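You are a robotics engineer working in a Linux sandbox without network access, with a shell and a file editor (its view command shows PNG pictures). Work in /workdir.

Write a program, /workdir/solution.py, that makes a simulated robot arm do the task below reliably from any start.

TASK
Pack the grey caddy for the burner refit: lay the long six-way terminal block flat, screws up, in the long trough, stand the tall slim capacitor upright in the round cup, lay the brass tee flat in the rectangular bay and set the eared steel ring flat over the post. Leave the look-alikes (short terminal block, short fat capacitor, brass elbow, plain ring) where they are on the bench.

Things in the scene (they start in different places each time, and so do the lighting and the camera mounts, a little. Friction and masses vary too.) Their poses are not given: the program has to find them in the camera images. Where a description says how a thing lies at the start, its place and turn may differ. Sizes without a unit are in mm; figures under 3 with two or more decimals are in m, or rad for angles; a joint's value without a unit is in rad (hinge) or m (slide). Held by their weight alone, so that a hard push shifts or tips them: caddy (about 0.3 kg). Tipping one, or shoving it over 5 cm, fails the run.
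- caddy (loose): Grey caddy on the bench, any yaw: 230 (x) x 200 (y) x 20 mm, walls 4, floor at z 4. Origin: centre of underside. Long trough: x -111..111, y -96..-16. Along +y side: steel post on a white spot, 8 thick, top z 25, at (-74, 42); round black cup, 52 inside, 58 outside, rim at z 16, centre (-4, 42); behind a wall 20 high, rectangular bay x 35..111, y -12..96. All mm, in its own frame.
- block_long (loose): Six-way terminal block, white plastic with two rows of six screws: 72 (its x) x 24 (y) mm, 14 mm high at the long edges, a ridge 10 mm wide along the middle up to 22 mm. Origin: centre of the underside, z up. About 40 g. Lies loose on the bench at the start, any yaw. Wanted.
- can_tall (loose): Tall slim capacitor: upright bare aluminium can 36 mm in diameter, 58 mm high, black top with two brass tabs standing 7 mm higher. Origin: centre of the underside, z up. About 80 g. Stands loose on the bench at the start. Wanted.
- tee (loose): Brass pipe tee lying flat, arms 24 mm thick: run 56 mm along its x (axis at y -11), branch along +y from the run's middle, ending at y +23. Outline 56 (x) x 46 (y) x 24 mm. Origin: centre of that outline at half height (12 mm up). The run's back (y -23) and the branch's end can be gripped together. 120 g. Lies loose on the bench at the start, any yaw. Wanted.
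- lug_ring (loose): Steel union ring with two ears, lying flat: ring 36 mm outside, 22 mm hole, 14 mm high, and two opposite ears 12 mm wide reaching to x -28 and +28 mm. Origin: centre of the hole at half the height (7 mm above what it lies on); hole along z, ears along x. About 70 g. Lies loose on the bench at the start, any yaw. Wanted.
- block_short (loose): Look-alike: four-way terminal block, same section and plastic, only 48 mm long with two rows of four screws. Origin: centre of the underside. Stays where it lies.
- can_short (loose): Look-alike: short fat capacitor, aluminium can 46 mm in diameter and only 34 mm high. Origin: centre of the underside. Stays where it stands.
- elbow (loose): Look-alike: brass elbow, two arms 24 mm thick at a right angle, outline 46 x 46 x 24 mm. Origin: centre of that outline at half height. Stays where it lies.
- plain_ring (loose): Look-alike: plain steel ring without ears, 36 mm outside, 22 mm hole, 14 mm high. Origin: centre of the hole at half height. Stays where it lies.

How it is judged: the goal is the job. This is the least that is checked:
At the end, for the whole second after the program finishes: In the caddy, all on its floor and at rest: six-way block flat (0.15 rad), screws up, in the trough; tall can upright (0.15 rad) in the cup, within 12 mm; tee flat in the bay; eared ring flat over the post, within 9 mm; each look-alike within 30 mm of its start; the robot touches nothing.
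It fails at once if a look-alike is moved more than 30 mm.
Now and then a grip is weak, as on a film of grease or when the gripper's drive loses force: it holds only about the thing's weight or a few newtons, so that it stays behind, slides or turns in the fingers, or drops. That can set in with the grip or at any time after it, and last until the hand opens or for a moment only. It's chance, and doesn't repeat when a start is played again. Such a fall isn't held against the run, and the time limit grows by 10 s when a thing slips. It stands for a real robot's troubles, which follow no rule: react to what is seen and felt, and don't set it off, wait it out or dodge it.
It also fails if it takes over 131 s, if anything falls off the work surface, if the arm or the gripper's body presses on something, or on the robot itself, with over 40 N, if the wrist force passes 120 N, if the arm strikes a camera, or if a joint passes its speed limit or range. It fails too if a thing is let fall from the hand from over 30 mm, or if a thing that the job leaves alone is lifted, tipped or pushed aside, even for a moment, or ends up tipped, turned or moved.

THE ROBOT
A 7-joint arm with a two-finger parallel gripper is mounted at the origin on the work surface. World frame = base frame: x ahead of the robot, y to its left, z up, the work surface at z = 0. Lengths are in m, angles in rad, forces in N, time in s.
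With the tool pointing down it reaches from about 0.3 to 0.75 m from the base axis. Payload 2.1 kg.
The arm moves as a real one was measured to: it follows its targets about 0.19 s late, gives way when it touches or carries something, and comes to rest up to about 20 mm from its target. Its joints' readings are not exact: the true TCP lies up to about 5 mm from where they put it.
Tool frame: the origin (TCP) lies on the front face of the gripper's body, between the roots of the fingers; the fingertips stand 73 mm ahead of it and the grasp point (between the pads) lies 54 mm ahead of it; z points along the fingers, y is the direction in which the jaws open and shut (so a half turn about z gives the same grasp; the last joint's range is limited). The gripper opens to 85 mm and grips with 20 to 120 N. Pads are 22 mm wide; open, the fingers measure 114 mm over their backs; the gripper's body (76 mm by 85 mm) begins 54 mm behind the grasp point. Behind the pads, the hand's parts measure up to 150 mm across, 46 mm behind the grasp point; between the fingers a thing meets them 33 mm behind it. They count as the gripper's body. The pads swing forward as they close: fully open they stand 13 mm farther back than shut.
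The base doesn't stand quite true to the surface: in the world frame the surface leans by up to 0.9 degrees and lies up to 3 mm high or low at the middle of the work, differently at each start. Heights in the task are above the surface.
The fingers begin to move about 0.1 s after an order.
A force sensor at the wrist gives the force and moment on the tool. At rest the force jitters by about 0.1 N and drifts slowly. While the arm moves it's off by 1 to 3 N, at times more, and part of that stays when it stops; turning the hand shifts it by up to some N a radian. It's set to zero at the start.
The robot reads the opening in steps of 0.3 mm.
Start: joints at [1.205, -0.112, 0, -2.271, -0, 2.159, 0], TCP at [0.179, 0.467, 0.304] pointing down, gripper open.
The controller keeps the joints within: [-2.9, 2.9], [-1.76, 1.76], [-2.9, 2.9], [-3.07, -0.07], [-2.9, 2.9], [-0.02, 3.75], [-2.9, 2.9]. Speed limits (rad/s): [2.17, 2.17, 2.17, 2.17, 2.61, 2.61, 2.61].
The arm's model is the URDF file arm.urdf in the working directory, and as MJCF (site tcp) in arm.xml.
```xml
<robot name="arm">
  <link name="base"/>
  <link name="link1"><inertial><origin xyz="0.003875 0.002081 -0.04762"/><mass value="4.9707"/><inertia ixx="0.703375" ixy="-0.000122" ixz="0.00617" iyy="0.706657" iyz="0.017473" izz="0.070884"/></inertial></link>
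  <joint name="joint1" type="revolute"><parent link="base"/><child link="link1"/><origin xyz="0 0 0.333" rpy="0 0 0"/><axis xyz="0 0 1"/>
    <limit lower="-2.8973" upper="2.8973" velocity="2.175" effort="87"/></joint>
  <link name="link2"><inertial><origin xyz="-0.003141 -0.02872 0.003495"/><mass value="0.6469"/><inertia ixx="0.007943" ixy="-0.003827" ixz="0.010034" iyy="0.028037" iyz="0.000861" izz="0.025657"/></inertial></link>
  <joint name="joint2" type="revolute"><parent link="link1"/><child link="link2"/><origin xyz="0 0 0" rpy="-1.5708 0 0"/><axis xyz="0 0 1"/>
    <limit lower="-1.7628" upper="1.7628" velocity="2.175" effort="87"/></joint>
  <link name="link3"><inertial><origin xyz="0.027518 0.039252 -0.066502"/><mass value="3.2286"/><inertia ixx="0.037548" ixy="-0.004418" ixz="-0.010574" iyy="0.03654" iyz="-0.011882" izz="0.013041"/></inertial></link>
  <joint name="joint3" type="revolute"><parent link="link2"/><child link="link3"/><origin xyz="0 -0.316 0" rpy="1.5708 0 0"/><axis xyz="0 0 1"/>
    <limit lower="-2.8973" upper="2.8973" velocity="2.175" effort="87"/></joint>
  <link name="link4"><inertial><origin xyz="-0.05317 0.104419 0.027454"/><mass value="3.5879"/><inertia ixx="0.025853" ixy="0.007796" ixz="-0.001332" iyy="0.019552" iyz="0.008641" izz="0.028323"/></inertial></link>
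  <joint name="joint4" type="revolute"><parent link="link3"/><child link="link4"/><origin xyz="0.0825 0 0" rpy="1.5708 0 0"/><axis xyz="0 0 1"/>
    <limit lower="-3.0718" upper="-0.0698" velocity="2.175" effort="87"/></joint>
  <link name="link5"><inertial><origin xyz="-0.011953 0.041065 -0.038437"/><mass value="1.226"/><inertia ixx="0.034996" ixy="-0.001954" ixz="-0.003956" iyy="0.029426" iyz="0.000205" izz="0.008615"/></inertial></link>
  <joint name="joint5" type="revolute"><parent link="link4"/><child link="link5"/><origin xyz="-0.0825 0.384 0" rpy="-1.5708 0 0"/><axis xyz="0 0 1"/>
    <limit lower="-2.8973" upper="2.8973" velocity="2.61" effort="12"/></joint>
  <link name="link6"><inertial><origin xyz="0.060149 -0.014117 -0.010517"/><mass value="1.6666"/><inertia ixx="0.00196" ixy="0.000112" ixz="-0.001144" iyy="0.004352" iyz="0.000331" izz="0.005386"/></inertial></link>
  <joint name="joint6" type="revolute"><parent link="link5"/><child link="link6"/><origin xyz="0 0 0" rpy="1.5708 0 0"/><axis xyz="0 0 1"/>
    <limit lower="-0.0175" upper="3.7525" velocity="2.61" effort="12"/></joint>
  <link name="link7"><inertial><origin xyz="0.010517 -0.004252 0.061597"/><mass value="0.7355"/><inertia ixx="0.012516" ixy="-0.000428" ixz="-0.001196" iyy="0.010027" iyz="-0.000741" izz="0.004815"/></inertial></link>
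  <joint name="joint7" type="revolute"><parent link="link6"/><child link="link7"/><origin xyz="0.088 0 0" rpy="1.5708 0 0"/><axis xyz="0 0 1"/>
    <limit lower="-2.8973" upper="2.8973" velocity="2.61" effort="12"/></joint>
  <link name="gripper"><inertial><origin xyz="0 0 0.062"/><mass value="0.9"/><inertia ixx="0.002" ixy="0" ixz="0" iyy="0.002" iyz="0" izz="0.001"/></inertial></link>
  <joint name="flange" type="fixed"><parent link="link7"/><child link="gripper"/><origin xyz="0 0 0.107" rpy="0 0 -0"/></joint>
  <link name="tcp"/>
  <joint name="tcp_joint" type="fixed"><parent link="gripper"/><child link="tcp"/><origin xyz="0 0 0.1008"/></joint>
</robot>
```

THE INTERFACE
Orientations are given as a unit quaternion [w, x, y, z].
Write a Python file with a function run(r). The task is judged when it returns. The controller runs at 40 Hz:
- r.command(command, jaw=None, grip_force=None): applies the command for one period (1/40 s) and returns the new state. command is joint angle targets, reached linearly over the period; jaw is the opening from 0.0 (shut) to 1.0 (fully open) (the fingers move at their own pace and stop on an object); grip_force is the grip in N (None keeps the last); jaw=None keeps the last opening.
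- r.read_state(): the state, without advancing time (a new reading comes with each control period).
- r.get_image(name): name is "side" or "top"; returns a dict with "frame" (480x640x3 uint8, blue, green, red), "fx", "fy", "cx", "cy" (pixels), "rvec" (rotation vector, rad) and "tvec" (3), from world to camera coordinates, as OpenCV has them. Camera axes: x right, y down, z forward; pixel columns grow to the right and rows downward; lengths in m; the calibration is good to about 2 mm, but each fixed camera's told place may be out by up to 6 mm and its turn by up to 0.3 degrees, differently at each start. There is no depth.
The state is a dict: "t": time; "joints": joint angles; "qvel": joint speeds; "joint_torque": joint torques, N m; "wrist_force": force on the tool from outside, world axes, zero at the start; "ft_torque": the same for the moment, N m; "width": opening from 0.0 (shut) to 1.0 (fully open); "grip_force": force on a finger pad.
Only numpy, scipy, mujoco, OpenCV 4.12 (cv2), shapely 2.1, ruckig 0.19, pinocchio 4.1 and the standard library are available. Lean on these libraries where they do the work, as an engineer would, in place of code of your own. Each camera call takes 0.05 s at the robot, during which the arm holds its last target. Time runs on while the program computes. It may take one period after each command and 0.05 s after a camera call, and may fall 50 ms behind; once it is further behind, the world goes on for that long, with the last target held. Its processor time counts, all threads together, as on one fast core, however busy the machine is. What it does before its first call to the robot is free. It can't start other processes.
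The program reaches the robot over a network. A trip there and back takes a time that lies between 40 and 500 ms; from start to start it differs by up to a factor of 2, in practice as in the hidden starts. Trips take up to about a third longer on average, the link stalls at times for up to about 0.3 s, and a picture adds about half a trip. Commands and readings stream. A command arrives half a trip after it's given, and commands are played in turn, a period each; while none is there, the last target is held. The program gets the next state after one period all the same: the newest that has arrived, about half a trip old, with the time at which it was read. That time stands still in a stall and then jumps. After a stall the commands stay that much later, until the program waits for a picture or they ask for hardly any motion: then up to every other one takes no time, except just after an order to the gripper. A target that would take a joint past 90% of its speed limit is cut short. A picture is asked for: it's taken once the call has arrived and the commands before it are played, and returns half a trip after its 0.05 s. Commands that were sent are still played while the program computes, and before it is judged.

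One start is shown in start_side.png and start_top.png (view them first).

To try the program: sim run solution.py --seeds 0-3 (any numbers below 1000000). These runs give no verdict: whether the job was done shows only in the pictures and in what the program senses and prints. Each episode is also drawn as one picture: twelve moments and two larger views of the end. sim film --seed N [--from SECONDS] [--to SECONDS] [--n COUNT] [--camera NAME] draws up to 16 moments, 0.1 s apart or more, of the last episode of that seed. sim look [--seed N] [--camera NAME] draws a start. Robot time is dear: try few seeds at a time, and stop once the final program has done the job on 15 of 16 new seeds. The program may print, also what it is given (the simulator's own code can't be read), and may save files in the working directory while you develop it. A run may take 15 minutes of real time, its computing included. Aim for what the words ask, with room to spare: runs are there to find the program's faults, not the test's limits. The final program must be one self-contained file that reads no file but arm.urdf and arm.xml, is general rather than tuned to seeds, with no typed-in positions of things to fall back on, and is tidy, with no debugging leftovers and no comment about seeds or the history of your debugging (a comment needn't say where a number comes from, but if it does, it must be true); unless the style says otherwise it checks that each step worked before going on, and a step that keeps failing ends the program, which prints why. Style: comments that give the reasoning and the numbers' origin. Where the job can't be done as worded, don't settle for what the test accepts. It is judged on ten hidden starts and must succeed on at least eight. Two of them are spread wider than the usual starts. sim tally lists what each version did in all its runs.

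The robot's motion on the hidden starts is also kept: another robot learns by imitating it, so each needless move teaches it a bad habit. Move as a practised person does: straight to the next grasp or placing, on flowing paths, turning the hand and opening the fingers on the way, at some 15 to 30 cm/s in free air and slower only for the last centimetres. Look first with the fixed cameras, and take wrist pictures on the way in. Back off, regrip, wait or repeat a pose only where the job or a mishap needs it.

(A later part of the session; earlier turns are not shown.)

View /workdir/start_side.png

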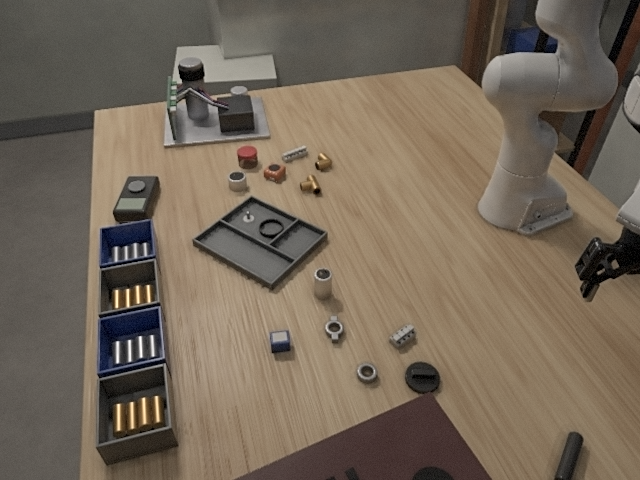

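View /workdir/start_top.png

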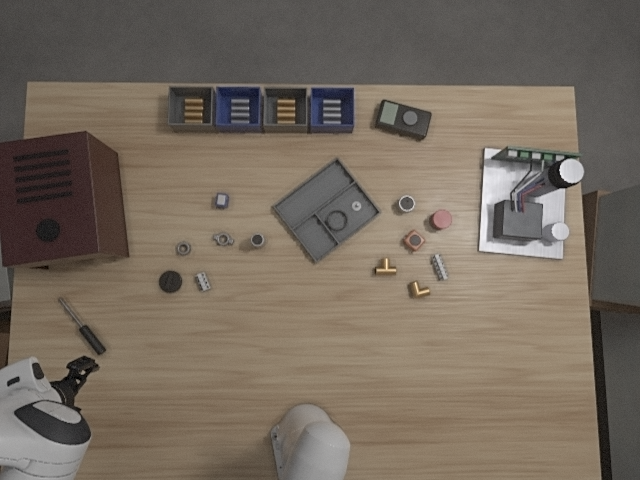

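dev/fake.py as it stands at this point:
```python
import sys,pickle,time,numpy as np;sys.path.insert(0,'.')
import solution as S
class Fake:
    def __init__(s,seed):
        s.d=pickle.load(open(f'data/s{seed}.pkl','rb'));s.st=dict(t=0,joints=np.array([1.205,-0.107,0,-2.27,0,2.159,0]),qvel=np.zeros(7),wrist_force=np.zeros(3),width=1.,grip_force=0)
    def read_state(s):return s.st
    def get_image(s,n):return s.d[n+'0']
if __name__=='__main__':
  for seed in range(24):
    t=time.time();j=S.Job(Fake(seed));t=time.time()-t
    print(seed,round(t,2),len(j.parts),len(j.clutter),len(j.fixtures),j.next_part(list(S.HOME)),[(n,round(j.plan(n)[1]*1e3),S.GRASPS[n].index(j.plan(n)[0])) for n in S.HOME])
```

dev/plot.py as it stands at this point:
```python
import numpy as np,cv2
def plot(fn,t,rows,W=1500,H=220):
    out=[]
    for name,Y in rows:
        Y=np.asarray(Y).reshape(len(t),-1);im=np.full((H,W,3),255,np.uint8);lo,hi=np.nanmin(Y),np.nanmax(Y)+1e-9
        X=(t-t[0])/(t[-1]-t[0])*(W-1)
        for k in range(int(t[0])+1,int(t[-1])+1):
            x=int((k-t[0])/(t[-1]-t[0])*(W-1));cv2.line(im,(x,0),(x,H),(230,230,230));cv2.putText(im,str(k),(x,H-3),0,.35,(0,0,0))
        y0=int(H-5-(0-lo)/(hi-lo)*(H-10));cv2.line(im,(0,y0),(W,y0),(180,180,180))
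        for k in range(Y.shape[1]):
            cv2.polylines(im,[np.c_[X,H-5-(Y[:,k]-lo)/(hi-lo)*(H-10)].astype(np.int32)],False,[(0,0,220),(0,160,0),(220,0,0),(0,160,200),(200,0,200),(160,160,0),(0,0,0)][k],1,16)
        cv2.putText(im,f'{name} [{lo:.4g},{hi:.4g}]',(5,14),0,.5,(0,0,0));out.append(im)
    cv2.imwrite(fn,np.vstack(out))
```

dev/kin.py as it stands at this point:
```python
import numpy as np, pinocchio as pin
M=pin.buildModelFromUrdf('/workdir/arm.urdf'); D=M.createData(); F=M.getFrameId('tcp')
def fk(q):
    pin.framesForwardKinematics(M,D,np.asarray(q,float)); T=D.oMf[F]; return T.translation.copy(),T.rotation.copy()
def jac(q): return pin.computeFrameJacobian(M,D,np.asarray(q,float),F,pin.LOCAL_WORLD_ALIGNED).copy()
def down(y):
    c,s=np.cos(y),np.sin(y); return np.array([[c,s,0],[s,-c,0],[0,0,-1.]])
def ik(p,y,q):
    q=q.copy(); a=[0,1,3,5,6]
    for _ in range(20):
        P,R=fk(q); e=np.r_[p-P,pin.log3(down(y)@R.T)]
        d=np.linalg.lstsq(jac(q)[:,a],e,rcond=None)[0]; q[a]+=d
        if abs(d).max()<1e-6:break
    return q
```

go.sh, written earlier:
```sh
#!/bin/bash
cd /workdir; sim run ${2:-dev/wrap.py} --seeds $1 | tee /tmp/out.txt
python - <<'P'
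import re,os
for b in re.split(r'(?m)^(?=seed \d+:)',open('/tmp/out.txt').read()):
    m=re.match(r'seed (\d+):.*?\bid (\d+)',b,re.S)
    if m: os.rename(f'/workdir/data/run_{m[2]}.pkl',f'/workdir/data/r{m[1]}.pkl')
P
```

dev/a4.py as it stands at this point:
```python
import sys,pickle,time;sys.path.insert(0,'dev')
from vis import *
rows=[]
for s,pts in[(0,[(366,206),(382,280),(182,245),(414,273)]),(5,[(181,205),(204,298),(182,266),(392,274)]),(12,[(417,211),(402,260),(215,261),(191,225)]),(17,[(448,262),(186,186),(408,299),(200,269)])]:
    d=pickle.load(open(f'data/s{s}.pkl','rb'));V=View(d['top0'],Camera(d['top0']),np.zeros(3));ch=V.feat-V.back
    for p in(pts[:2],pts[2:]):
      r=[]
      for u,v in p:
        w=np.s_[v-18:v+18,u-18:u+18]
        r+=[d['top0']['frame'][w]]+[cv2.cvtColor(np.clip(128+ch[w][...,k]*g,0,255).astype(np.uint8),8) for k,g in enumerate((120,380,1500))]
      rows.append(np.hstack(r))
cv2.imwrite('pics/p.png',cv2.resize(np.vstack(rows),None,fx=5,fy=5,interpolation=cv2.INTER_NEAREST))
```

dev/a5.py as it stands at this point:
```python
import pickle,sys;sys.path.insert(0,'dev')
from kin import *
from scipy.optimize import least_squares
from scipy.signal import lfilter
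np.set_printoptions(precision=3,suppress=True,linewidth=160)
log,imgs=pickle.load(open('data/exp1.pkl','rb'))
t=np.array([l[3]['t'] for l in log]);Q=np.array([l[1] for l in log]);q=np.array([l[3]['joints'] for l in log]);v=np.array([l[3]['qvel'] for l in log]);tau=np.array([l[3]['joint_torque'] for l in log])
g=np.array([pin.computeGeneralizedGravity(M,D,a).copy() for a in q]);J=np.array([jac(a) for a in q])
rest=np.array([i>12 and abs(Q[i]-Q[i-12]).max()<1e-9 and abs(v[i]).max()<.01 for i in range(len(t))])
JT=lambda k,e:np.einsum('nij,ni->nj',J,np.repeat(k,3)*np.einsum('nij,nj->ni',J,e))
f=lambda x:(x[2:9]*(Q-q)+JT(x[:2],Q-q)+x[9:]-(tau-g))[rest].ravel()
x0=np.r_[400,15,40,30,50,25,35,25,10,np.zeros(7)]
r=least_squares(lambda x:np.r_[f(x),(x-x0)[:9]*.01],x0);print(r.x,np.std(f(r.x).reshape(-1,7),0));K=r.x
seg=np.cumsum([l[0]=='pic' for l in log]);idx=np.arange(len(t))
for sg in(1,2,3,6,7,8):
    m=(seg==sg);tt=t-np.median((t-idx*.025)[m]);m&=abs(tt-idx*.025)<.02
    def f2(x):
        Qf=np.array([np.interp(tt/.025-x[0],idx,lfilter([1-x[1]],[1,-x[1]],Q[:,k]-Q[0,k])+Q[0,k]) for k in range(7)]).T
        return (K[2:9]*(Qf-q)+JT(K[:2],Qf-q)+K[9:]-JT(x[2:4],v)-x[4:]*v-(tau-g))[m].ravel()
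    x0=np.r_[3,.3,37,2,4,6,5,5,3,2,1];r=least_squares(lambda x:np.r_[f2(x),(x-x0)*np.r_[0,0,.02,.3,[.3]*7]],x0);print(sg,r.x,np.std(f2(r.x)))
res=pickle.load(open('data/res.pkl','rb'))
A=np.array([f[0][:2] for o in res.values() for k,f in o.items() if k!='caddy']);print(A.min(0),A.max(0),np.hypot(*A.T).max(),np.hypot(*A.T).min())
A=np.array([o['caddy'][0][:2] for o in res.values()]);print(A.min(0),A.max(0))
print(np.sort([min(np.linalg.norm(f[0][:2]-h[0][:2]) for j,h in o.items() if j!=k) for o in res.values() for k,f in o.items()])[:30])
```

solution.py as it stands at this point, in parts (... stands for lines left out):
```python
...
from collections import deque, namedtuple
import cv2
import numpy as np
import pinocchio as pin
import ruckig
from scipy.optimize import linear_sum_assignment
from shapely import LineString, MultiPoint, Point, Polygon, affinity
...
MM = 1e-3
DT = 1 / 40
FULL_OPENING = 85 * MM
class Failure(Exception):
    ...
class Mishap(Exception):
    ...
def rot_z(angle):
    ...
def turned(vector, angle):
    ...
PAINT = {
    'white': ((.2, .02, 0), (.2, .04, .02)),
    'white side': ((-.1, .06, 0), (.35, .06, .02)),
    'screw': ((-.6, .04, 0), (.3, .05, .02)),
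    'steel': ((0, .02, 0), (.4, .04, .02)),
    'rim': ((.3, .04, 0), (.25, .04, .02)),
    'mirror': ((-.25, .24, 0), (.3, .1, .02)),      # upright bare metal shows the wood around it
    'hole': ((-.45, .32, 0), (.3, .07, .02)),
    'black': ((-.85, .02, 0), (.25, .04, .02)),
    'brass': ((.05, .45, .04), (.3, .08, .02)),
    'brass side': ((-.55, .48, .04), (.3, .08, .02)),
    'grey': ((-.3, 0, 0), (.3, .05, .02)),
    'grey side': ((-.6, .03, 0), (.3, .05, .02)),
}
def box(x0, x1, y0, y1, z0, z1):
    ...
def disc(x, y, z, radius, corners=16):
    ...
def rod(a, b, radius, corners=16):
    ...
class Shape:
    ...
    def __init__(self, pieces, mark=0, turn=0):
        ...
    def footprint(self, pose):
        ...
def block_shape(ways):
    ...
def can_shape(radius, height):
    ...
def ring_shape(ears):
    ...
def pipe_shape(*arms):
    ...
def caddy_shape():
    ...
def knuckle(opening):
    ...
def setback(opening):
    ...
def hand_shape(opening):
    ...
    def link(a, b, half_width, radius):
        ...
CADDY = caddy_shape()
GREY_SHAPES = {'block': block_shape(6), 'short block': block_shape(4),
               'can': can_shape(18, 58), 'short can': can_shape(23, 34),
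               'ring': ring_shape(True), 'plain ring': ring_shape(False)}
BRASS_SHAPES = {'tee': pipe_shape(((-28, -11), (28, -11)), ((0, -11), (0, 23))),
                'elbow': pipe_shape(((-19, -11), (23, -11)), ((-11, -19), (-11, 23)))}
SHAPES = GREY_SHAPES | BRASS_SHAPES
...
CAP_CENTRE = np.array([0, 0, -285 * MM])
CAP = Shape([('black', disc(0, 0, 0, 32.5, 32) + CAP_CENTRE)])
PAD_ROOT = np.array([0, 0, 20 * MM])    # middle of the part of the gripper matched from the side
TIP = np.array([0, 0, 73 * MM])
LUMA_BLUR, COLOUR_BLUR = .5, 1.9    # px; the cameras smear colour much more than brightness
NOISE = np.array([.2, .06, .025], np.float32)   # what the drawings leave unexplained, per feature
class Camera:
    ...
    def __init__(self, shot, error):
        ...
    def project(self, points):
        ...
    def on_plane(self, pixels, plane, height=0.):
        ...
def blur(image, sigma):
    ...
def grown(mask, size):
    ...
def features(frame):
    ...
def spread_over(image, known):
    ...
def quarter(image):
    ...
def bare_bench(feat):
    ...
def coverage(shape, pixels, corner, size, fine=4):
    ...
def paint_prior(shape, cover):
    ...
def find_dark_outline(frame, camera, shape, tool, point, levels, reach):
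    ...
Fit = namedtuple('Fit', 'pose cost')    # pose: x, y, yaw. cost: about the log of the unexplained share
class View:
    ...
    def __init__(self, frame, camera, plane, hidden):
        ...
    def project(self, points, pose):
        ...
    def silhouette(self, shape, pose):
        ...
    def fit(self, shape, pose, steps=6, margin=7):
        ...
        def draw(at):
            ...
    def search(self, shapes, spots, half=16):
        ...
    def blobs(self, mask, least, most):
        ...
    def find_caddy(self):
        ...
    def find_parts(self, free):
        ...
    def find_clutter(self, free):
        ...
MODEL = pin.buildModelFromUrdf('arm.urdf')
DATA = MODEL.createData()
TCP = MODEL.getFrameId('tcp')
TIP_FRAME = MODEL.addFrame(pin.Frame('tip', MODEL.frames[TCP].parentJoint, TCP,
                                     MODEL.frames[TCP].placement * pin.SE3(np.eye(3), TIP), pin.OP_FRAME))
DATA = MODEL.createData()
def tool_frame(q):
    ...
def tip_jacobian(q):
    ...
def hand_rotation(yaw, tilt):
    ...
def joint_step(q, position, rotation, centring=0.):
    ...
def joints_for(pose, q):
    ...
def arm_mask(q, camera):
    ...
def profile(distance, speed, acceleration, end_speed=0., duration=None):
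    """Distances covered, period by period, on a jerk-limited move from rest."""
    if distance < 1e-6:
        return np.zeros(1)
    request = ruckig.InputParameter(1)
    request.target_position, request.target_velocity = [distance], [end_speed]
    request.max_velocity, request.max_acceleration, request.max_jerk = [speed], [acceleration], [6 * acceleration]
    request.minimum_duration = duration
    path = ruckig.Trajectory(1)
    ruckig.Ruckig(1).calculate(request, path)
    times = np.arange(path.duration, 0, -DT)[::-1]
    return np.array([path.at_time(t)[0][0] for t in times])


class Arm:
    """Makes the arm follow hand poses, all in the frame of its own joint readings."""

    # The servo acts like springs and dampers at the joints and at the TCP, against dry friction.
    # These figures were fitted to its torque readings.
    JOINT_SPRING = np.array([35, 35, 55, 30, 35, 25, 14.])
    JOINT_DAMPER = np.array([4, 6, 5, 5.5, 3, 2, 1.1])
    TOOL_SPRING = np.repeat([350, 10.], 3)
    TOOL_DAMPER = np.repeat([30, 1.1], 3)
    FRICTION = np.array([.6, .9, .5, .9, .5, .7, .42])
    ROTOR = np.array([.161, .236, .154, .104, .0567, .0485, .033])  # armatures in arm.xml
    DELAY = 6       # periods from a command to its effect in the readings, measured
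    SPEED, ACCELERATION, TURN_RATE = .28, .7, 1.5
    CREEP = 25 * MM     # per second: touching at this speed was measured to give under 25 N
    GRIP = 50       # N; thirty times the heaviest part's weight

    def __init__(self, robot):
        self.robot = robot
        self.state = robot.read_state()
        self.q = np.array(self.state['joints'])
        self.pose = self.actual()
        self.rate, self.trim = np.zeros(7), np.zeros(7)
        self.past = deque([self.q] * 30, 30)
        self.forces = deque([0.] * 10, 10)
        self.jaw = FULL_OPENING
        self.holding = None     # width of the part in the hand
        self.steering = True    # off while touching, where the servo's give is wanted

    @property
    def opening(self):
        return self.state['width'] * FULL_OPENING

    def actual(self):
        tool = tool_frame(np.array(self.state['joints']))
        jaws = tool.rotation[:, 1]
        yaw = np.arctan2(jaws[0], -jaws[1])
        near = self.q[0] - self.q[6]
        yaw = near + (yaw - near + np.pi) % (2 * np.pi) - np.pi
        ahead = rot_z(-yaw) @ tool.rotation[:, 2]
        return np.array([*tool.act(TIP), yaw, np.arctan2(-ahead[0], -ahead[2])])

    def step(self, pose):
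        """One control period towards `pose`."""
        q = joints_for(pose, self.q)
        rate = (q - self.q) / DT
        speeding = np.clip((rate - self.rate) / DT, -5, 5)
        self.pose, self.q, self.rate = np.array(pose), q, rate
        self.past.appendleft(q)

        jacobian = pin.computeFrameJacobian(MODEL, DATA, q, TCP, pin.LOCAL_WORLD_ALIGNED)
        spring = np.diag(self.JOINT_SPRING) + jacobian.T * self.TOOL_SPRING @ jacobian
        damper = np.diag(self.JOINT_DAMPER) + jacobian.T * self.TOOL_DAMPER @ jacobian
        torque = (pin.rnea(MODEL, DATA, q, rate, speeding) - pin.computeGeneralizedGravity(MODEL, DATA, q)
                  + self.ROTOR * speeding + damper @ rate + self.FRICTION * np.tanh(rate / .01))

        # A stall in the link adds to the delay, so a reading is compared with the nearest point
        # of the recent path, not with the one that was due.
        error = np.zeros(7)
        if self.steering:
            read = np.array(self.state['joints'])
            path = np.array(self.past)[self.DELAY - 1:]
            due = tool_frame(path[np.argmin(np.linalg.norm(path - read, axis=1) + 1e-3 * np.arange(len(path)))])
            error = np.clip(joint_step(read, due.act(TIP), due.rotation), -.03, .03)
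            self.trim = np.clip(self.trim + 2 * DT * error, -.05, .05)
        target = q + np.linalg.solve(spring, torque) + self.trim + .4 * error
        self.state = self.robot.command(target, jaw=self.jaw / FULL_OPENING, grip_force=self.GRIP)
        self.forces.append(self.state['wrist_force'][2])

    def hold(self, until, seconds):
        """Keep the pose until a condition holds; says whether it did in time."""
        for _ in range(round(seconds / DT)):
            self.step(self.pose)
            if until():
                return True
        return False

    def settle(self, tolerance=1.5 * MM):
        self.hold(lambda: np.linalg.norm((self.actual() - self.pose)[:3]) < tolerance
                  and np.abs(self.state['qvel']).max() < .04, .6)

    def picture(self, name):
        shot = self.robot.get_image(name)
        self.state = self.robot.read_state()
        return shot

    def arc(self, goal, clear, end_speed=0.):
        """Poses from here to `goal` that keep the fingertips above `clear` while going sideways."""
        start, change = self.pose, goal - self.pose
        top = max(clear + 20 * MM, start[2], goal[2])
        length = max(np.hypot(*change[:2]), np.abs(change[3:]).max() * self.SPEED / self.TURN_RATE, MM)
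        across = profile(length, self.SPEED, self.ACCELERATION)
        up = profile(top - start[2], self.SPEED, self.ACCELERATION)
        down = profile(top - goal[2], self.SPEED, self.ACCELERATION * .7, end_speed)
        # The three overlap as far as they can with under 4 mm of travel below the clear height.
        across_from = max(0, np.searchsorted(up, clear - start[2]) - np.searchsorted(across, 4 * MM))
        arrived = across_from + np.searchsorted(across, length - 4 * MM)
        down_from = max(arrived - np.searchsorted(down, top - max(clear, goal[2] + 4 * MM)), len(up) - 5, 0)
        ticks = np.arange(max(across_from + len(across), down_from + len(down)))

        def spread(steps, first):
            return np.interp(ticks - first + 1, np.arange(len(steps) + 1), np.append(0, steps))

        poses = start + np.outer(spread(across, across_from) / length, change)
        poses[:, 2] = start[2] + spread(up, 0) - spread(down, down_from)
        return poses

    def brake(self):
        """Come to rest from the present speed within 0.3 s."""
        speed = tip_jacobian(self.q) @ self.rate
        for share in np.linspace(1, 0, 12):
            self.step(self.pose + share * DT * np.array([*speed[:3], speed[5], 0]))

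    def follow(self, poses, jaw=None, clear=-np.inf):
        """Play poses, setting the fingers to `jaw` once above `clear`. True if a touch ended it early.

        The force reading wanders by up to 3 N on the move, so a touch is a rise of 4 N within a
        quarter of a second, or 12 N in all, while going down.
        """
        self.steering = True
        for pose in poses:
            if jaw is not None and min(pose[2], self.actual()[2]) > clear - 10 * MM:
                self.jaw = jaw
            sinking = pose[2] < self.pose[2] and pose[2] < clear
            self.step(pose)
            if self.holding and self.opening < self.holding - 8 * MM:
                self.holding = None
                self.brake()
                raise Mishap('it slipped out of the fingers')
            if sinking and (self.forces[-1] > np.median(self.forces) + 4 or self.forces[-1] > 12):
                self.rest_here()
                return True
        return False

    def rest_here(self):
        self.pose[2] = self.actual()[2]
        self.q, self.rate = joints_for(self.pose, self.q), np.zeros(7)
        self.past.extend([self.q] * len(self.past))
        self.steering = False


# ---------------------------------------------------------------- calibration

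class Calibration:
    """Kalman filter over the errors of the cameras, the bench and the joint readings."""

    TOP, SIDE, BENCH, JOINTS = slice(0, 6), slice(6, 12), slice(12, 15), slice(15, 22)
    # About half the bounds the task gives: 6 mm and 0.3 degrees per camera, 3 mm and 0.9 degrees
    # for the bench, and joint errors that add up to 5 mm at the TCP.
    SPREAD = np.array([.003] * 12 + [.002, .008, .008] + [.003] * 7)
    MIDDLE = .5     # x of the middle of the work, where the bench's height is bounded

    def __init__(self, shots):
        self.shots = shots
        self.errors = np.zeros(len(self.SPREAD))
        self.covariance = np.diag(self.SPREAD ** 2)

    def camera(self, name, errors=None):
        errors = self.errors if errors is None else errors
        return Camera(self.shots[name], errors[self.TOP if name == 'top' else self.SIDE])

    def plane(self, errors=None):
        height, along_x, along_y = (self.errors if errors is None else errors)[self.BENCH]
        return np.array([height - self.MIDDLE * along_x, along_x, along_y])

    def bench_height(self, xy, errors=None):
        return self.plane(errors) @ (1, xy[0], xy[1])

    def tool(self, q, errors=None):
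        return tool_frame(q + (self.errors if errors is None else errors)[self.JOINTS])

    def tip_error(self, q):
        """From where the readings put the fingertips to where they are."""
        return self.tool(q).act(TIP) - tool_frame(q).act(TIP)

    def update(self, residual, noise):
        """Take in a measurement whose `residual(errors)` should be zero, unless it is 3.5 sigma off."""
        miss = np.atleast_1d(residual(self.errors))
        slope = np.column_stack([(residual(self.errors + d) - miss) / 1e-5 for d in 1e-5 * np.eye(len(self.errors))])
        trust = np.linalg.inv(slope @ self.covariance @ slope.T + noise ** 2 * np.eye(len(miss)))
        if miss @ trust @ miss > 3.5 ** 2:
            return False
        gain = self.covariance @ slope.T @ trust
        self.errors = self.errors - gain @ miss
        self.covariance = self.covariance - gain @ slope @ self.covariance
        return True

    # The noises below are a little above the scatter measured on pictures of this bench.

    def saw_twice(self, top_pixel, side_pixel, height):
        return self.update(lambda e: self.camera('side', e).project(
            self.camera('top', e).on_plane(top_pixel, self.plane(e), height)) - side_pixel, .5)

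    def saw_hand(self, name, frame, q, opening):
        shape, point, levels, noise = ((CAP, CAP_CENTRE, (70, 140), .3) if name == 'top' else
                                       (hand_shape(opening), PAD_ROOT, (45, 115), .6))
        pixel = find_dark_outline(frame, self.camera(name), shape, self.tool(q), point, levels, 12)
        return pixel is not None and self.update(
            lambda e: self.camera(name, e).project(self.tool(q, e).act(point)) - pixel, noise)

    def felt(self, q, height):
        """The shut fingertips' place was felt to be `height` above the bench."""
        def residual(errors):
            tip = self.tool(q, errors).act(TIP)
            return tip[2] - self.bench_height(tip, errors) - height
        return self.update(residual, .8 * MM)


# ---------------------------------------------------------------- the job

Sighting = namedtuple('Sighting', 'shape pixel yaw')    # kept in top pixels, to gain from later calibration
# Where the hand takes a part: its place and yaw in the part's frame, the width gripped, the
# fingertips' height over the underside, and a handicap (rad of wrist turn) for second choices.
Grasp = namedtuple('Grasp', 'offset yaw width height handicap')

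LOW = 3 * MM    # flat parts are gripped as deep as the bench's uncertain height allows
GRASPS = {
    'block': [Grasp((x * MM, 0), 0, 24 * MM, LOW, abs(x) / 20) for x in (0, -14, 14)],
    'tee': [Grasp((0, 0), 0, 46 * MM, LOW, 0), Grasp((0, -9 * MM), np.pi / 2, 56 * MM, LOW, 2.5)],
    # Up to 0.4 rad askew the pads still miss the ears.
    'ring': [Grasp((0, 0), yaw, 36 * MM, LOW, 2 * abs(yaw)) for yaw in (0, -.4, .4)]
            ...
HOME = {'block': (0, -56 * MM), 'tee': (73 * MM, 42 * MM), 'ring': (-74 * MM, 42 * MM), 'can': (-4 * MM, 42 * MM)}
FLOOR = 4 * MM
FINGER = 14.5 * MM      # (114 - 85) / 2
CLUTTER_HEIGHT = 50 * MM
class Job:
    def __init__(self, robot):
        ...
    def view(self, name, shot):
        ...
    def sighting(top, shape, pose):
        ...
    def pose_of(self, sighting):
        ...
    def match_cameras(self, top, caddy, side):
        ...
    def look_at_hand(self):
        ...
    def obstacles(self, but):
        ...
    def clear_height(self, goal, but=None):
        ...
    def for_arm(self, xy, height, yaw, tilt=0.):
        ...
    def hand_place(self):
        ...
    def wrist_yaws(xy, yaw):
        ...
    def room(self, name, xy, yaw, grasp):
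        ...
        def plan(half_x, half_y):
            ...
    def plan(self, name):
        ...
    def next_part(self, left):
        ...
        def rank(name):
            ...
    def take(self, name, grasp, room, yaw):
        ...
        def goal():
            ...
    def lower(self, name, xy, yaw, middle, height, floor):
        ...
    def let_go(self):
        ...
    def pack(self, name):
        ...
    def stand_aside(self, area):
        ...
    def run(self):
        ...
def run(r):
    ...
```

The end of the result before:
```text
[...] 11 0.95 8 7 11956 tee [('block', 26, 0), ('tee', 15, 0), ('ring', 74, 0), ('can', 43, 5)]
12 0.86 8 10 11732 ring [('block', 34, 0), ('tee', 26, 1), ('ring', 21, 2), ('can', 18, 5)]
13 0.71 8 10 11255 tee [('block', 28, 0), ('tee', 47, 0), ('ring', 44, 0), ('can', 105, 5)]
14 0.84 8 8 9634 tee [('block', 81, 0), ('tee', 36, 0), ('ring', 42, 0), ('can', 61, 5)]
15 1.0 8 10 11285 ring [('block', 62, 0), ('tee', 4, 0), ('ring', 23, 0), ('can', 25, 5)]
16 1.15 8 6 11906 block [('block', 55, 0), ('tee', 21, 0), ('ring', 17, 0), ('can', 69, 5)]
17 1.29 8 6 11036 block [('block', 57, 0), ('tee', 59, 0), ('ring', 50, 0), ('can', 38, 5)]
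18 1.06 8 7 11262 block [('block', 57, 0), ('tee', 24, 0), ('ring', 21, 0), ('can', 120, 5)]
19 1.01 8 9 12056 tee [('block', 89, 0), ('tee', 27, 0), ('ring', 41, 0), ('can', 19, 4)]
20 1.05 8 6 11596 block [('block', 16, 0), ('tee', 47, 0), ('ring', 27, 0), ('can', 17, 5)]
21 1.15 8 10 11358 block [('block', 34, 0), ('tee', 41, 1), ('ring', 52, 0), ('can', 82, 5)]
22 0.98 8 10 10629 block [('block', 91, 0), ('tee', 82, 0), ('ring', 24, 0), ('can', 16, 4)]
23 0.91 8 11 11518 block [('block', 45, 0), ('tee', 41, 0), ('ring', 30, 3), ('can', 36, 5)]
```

```bash
cd /workdir; sed -i 's/56 \* MM, LOW, 2.5)/56 * MM, LOW, 4)/' solution.py; cat > dev/obs.py <<'E'
import sys;sys.path.insert(0,'dev')
from fake import *;import cv2
o=[]
for seed in (7,9,12,15,22,23):
    f=Fake(seed);j=S.Job(f);im=cv2.resize(f.d['top0']['frame'],None,fx=1.5,fy=1.5);c=j.calibration.camera('top')
    for p,h in j.obstacles(None):
        a=np.array(p.exterior.coords);cv2.polylines(im,[(c.project(np.c_[a,np.zeros(len(a))])*1.5).astype(np.int32)],True,(0,0,255) if h==.05 else (0,255,0))
    for u in (c.project(np.c_[j.fixtures,np.zeros(len(j.fixtures))])*1.5).astype(int).clip(0,(959,719)): im[u[1],u[0]]=(255,0,0)
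    o.append(im[100:600,60:860])
cv2.imwrite('pics/p.png',np.vstack([np.hstack(o[i:i+2]) for i in(0,2,4)]))
E
python dev/obs.py; dev/go.sh 0-1
```

View /workdir/pics/p.png

```text
seed 0: ran (32.24 s, 0.27 s of it while the program computed)
  peaks (forces smoothed over 0.04 s; joint_speed as a share of its limit): {'wrist_N': 10.4, 'joint_speed': 0.56}
  printed:
       at grasp [-0.7 -0.5  0.2 -0.1  1.5] room 67 Grasp(offset=(0.0, 0), yaw=0, width=0.024, height=0.003, handicap=0.0)
       gripped 23.1 30 [0.1 1.3] 4.5
       at place [ 0.7  1.3 -0.8  0.1 -2.7]
      7.8 s: block put down
       at grasp [-1.1  0.   1.5 -4.   3.4] room 65 Grasp(offset=(0, 0), yaw=0, width=0.046, height=0.003, handicap=0)
       gripped 44.6 54 [-1.1 -1.5] 1.0
       at place [-1.2 -1.2 -0.4  7.1  0.5]
     13.4 s: tee put down
       at grasp [ 0.2  1.   1.1 -7.1  0.9] room 43 Grasp(offset=(0, 0), yaw=0, width=0.036000000000000004, height=0.003, handicap=0)
       gripped 32.9 50 [-0.5 -0.9] 3.5
       at place [-0.1 -1.6  1.3 -9.3 -0.4]
     20.7 s: ring put down
       at grasp [-1.6  1.   2.3  8.3  0.2] room 15 Grasp(offset=(0, 0), yaw=np.float64(0.2617993877991494), width=0.036000000000000004, height=0.022, handicap=0)
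       gripped 34.8 50 [ 0.3 -1.9] 24.0
       at place [-1.2 -0.8  0.4 -3.8 -0.7]
     28.2 s: can put down
    id 237318 [-0.6, 1.3, 0.5, 2.1, -0.8, -0.8, 0.7, 0.2, 1.3, 0.1, 0.6, 0.2, -0.1, -0.4, 1.0, -0.6, 0.6, 0.8, -0.5, 1.9, 0.7, 0.0]
seed 1: ran (33.57 s, 0.37 s of it while the program computed)
  peaks (forces smoothed over 0.04 s; joint_speed as a share of its limit): {'wrist_N': 9.56, 'joint_speed': 0.71}
  printed:
       at grasp [ 0.4 -0.1 -1.  -0.   1.7] room 23 Grasp(offset=(0.0, 0), yaw=0, width=0.024, height=0.003, handicap=0.0)
       gripped 22.0 51 [-0.   0.3] 1.5
       at place [-1.5  0.7  0.5  2.1 -1.2]
      7.7 s: block put down
       at grasp [ 1.2  0.5  2.2 -1.6 -3.7] room 45 Grasp(offset=(0, 0), yaw=0, width=0.046, height=0.003, handicap=0)
       gripped 44.0 52 [-2.1 -2.4] 3.0
       at place [ 0.2 -0.4  0.7 -2.1  1.8]
     15.7 s: tee put down
       at grasp [-0.4  0.6  2.5 -2.5  2. ] room 15 Grasp(offset=(0, 0), yaw=0.4, width=0.036000000000000004, height=0.003, handicap=0.8)
       gripped 32.6 50 [-0.7 -1.1] 3.9
       at place [-0.4 -0.1 -0.5  5.   1.6]
     23.6 s: ring put down
       at grasp [-1.8  1.3  1.6 -5.2  4.5] room 133 Grasp(offset=(0, 0), yaw=np.float64(2.8797932657906435), width=0.036000000000000004, height=0.022, handicap=0)
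       gripped 34.6 50 [ 1.  -0.4] 23.0
       at place [ 1.9  0.8 -0.6  6.5  2.2]
     30.2 s: can put down
    id 26321 [0.2, -1.1, 1.4, 1.3, 1.4, -0.2, 0.2, -0.5, -0.1, -0.3, -0.2, -0.1, 0.5, -1.1, 0.2, 0.7, 1.3, -0.7, -1.0, 0.8, 0.3, 0.0]
seed 0 drawn, picture: /workdir/pics/film_27_0.png
seed 1 drawn, picture: /workdir/pics/film_27_1.png
2 run
```

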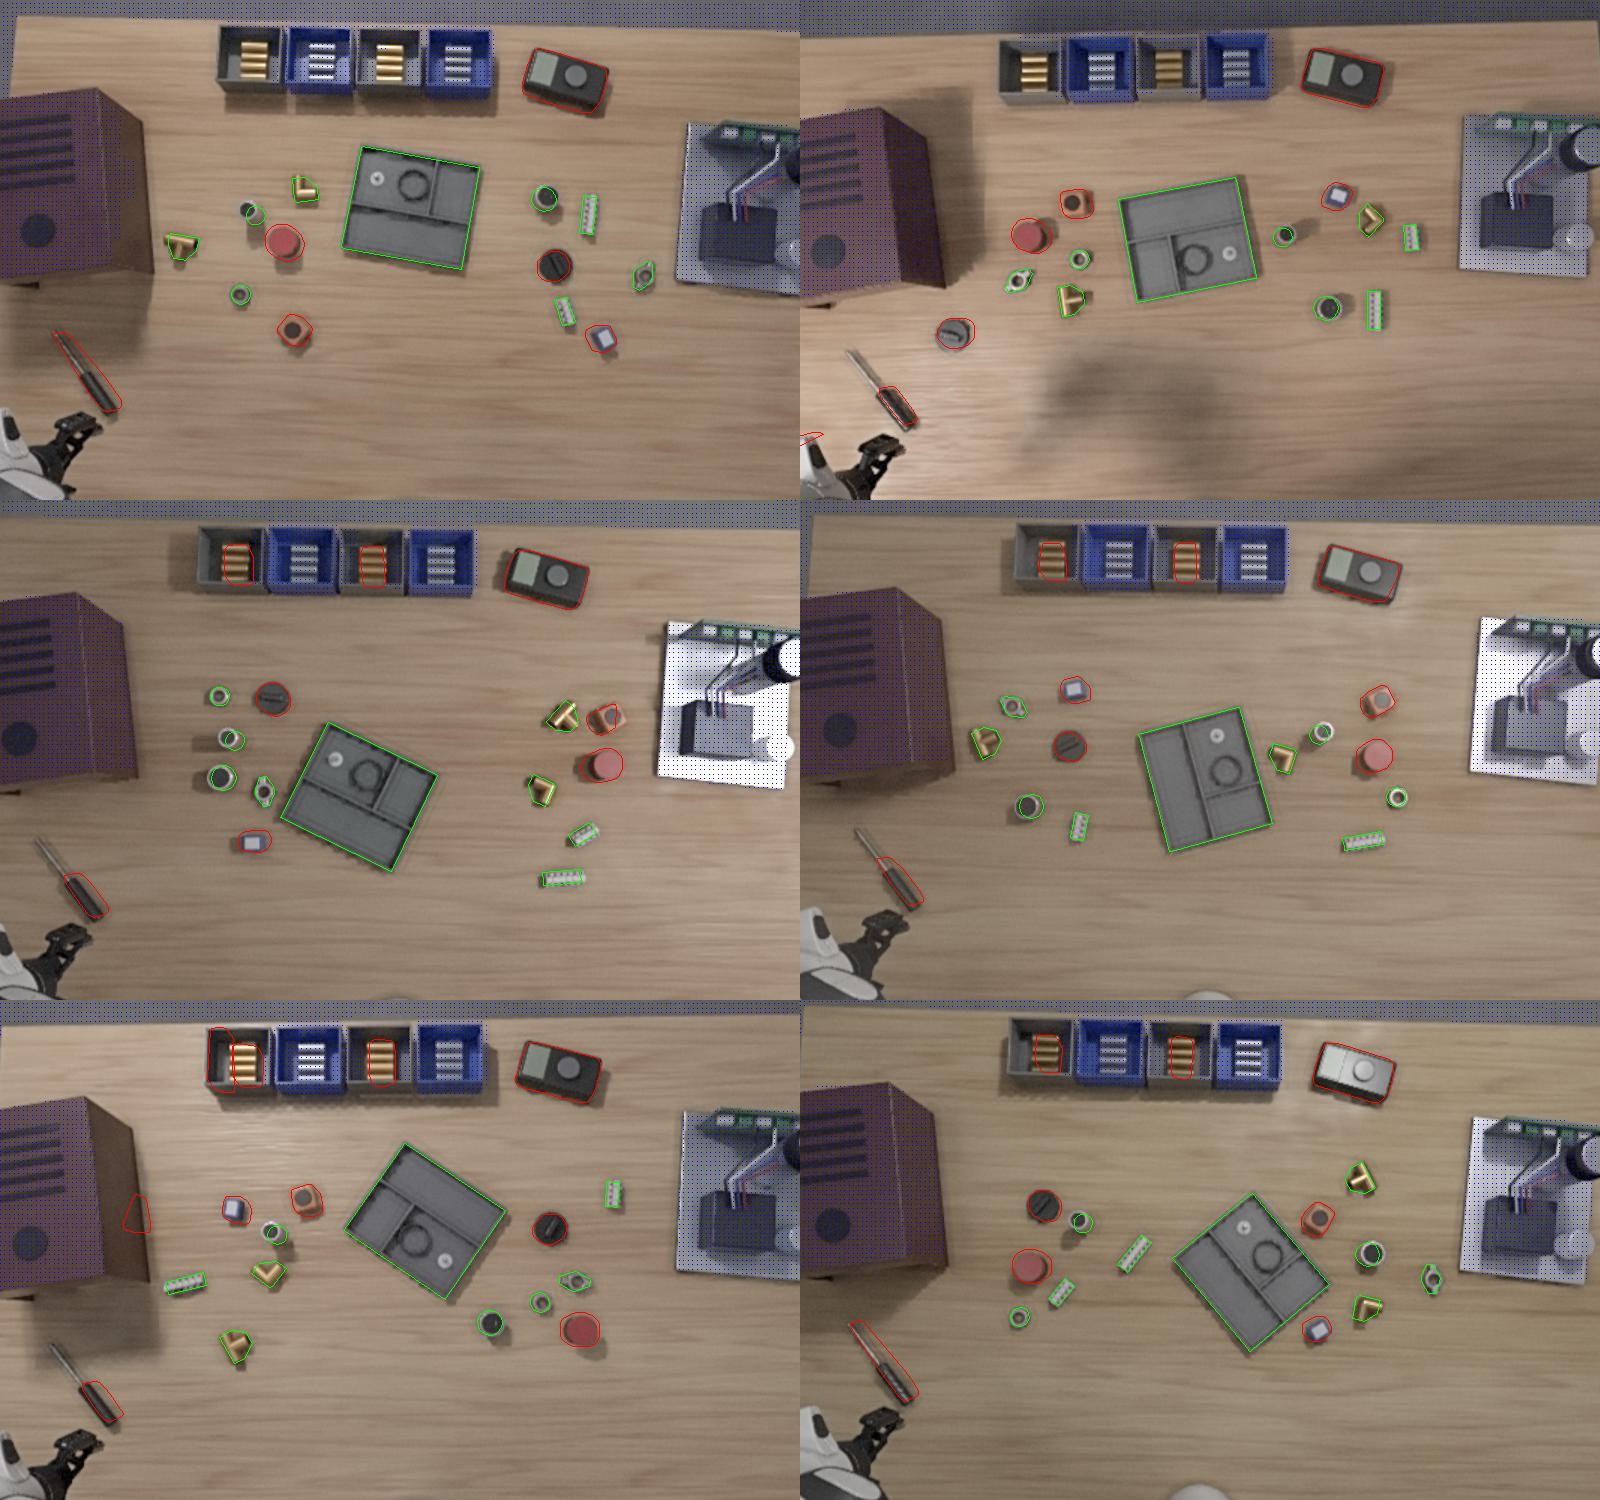

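```bash
cd /workdir; cat > dev/pl.py <<'E'
import pickle,sys;sys.path[:0]=['dev','.']
from plot import *;import solution as S
d=pickle.load(open(f'data/r{sys.argv[1]}.pkl','rb'));L=d['log']
if len(sys.argv)>2:L=[l for l in L if float(sys.argv[2])<l[4]['t']<float(sys.argv[3])]
t=np.array([l[4]['t'] for l in L]);P=np.array([l[1] for l in L]);p=np.array([S.tool_frame(l[4]['joints']).act(S.TIP) for l in L])
v=np.array([(S.tip_jacobian(l[4]['joints'])@l[4]['qvel'])[:3] for l in L])
e=p-P[np.maximum(np.arange(len(L))-5,0),:3]
plot('pics/p.png',t,[('z',np.c_[P[:,2],p[:,2]].clip(-1,.13)),('e',e.clip(-.008,.008)),('speed',np.c_[np.linalg.norm(v,axis=1),np.hypot(*v.T[:2]),v[:,2]]),('F',[l[4]['wrist_force'] for l in L]),('w',[[l[3],l[4]['width'],l[4]['grip_force']/100] for l in L]),('cmd-q',np.array([l[0]-l[2] for l in L]).clip(-.1,.1))],W=1700)
E
python dev/pl.py 1
```

View /workdir/pics/p.png

View /workdir/pics/film_27_1.png

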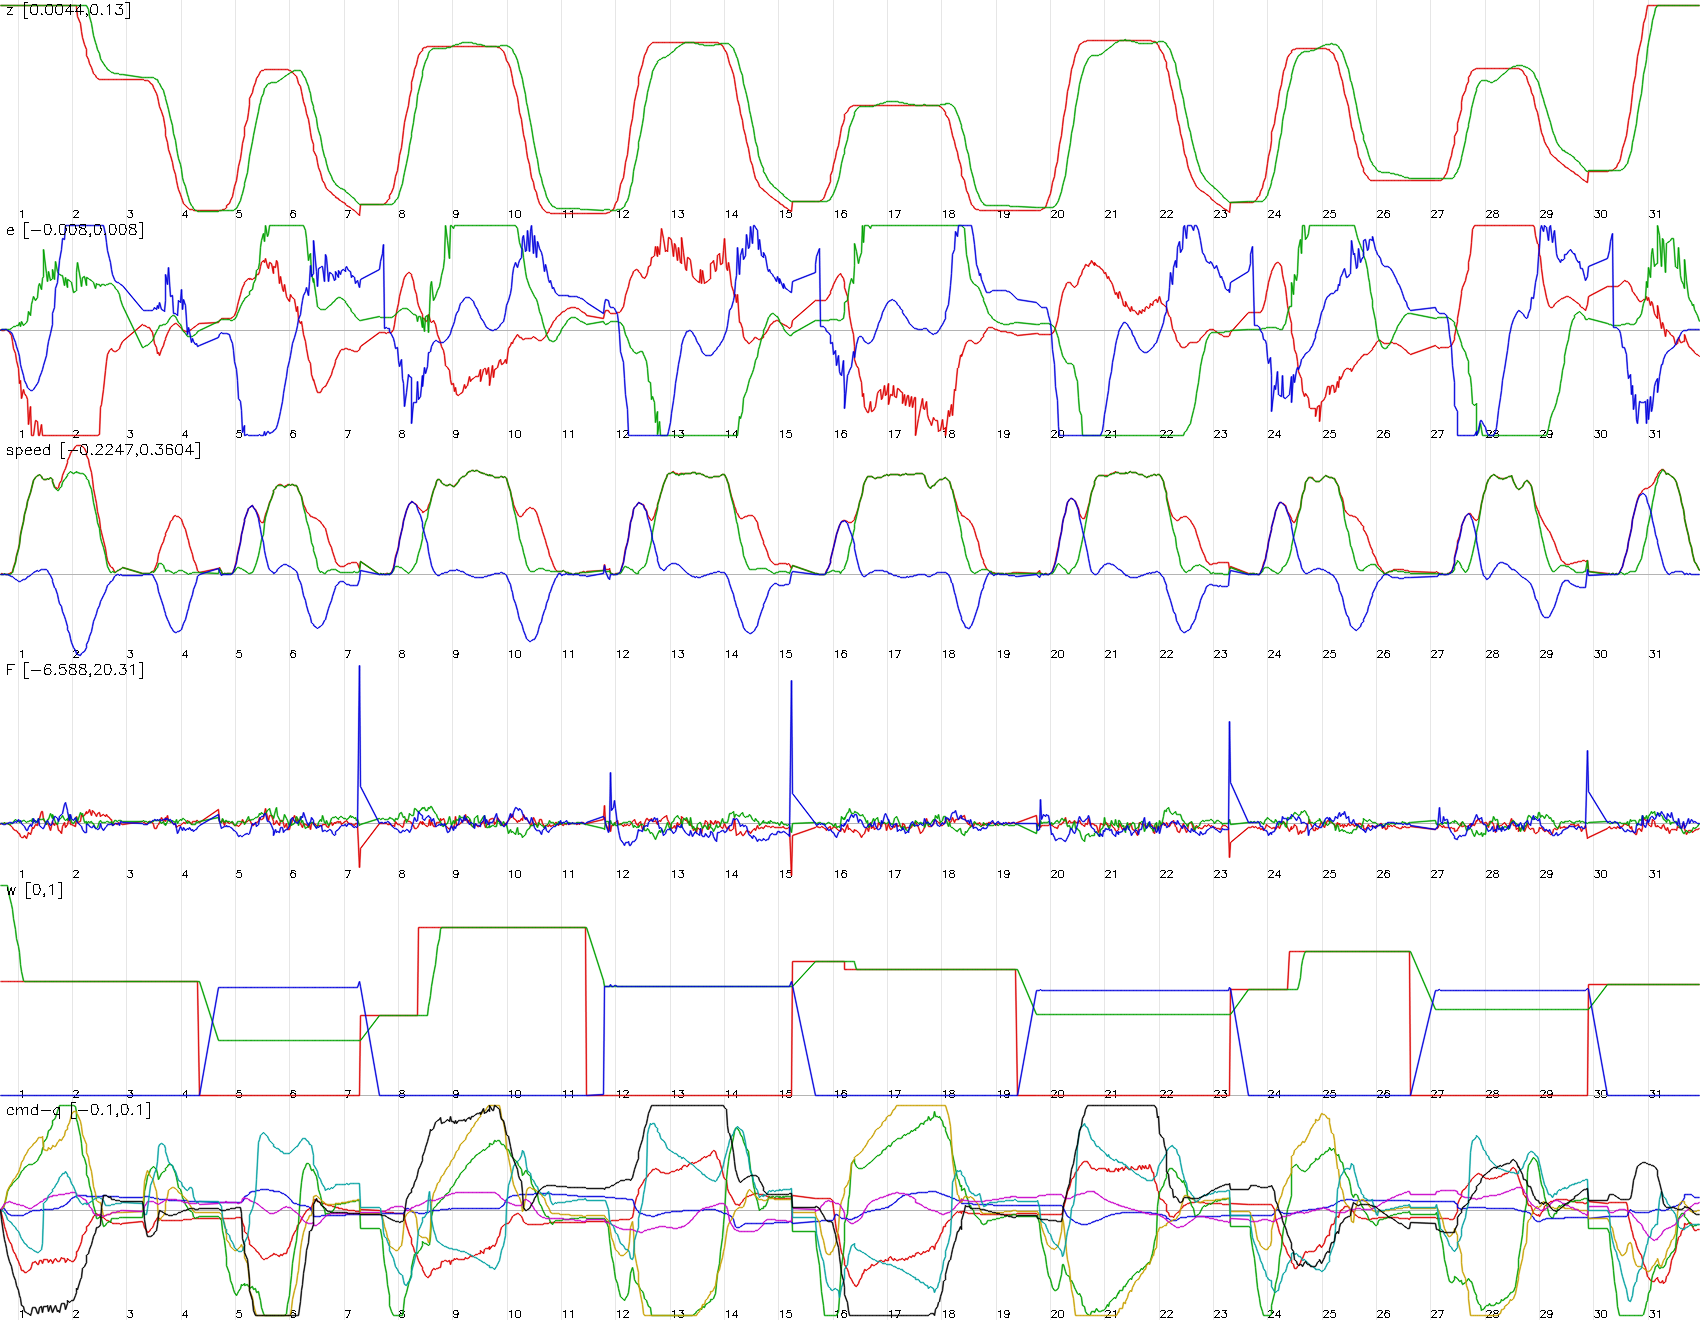

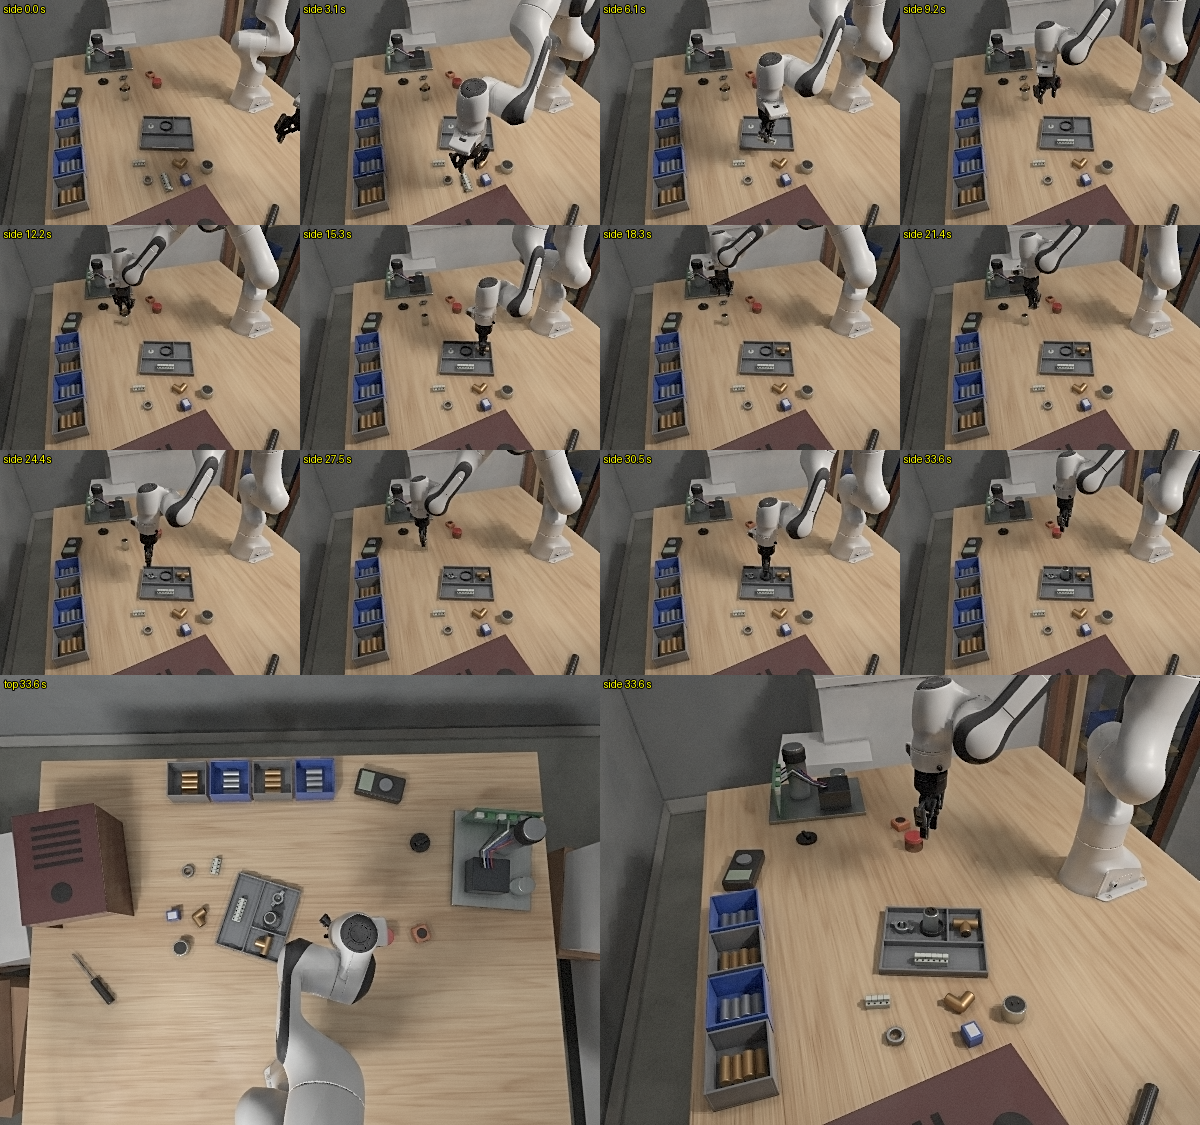

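```bash
cd /workdir; cat > dev/a6.py <<'E'
import pickle,sys;sys.path.insert(0,'dev')
from kin import *
from scipy.optimize import least_squares
from scipy.signal import lfilter
np.set_printoptions(precision=3,suppress=True,linewidth=160)
for seed in sys.argv[1:]:
  d=pickle.load(open(f'data/r{seed}.pkl','rb'));L=d['log']
  t=np.array([l[4]['t'] for l in L]);Q=np.array([l[0] for l in L]);q,v,tau=(np.array([l[4][k] for l in L]) for k in('joints','qvel','joint_torque'))
  g=np.array([pin.computeGeneralizedGravity(M,D,a).copy() for a in q]);J=np.array([jac(a) for a in q]);idx=np.arange(len(t))
  JT=lambda k,e:np.einsum('nij,ni->nj',J,np.repeat(k,3)*np.einsum('nij,nj->ni',J,e))
  seg=np.searchsorted(sorted({p[3] for p in d['pics']}),idx,side='right');ns=seg.max()+1
  tt=t.copy();m=np.zeros(len(t),bool)
  for s in set(seg):
    k=seg==s;tt[k]-=np.median((t-idx*.025)[k]);m[np.where(k)[0][8:]]=True
  m&=abs(tt-idx*.025)<.02
  def f(x):
    a=np.clip(x[0],0,.95);F=lfilter([1-a],[1,-a],Q-Q[0],axis=0)+Q[0]
    Qf=np.array([np.interp(tt/.025-x[26:][seg],idx,F[:,k]) for k in range(7)]).T
    return (x[5:12]*(Qf-q)+JT(x[1:3],Qf-q)+x[19:26]-JT(x[3:5],v)-x[12:19]*v-(tau-g))[m].ravel()
  x0=np.r_[.5,350,10,30,1.1,35,35,55,30,35,25,14,4,6,5,5.5,3,2,1.1,np.zeros(7),np.ones(ns)*3.5]
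  r=least_squares(lambda x:np.r_[f(x),(x-x0)*np.r_[0,.002,.05,.02,.3,[.03]*7,[.3]*7,[0]*7,[.01]*ns]],x0,loss='soft_l1',f_scale=.2);x=r.x
  print(x[:5],x[5:12],x[12:19],x[19:26],x[26:],np.std(f(x).reshape(-1,7),0),sep='\n')
  acc=np.zeros_like(v);acc[2:-2]=(v[4:]-v[:-4])/np.maximum(t[4:]-t[:-4],.02)[:,None]
  ine=np.array([pin.rnea(M,D,a,b,c).copy() for a,b,c in zip(q,v,acc)])-g+np.array([.161,.236,.154,.104,.0567,.0485,.033])*acc
  fr=tau-g-ine-x[19:26];free=np.array([l[4]['grip_force']<1 and abs(l[4]['wrist_force'][2])<3 for l in L])&m
  for k in range(7):
    mm=(abs(v[:,k])>.015)&free
    if mm.sum()>10:
        A=np.c_[np.sign(v[mm,k]),v[mm,k],np.ones(mm.sum()),ine[mm,k],J[mm,2,k]];c=np.linalg.lstsq(A,fr[mm,k],rcond=1e-3)[0];print(k,mm.sum(),c,np.std(A@c-fr[mm,k]).round(2))
E
python dev/a6.py 0 1
```

```text
[  0.861 199.764  10.644  10.299   1.051]
[39.45  45.454 44.201 11.776 39.264 25.175  4.408]
[4.017 6.752 3.009 1.842 1.006 0.97  0.042]
[-0.367 -0.651 -0.234  0.287  0.024  0.042 -0.05 ]
[ 3.5    1.293 -1.423  0.057  0.427  0.065 -0.03   1.896  1.492  5.573  9.663]
[1.345 0.974 0.89  0.572 0.184 0.33  0.193]
0 336 [ 0.726 -0.47   0.019  0.025  0.   ] 0.28
1 451 [ 1.131 -0.002  1.16  -0.006  3.879] 0.19
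2 123 [  0.58   -1.234  -0.12    0.032 -10.012] 0.11
3 334 [ 0.914 -0.07  -0.782  0.013  2.4  ] 0.12
4 68 [ 0.691 -0.175  0.022  0.102 -0.001] 0.04
5 354 [ 0.88  -0.015  0.057 -0.033  0.005] 0.06
6 326 [ 0.456 -0.015  0.05   0.092 -0.   ] 0.01
[  0.103 350.899   8.704  32.796   1.237]
[46.595 42.291 48.397 11.602 35.633 35.884 12.099]
[5.854 7.947 2.025 3.266 2.668 4.284 1.243]
[-0.05   0.18  -0.045  0.093  0.038  0.009 -0.052]
[3.5   6.546 5.631 5.918 5.919 5.923 6.208 5.93  6.03  6.254 5.864]
[0.419 0.249 0.322 0.257 0.111 0.314 0.08 ]
0 402 [ 0.304 -0.059 -0.304  0.085  0.   ] 0.33
1 480 [1.11  0.073 0.832 0.007 4.467] 0.19
2 244 [  0.58    2.667   0.047   0.079 -17.365] 0.22
3 376 [ 0.925 -0.123 -1.02   0.007  3.986] 0.16
4 86 [ 0.637  0.228  0.015  0.506 -0.003] 0.03
5 409 [ 0.857  0.009  0.201 -0.116  0.018] 0.15
6 323 [ 0.45  -0.046  0.032 -0.004 -0.   ] 0.02
```

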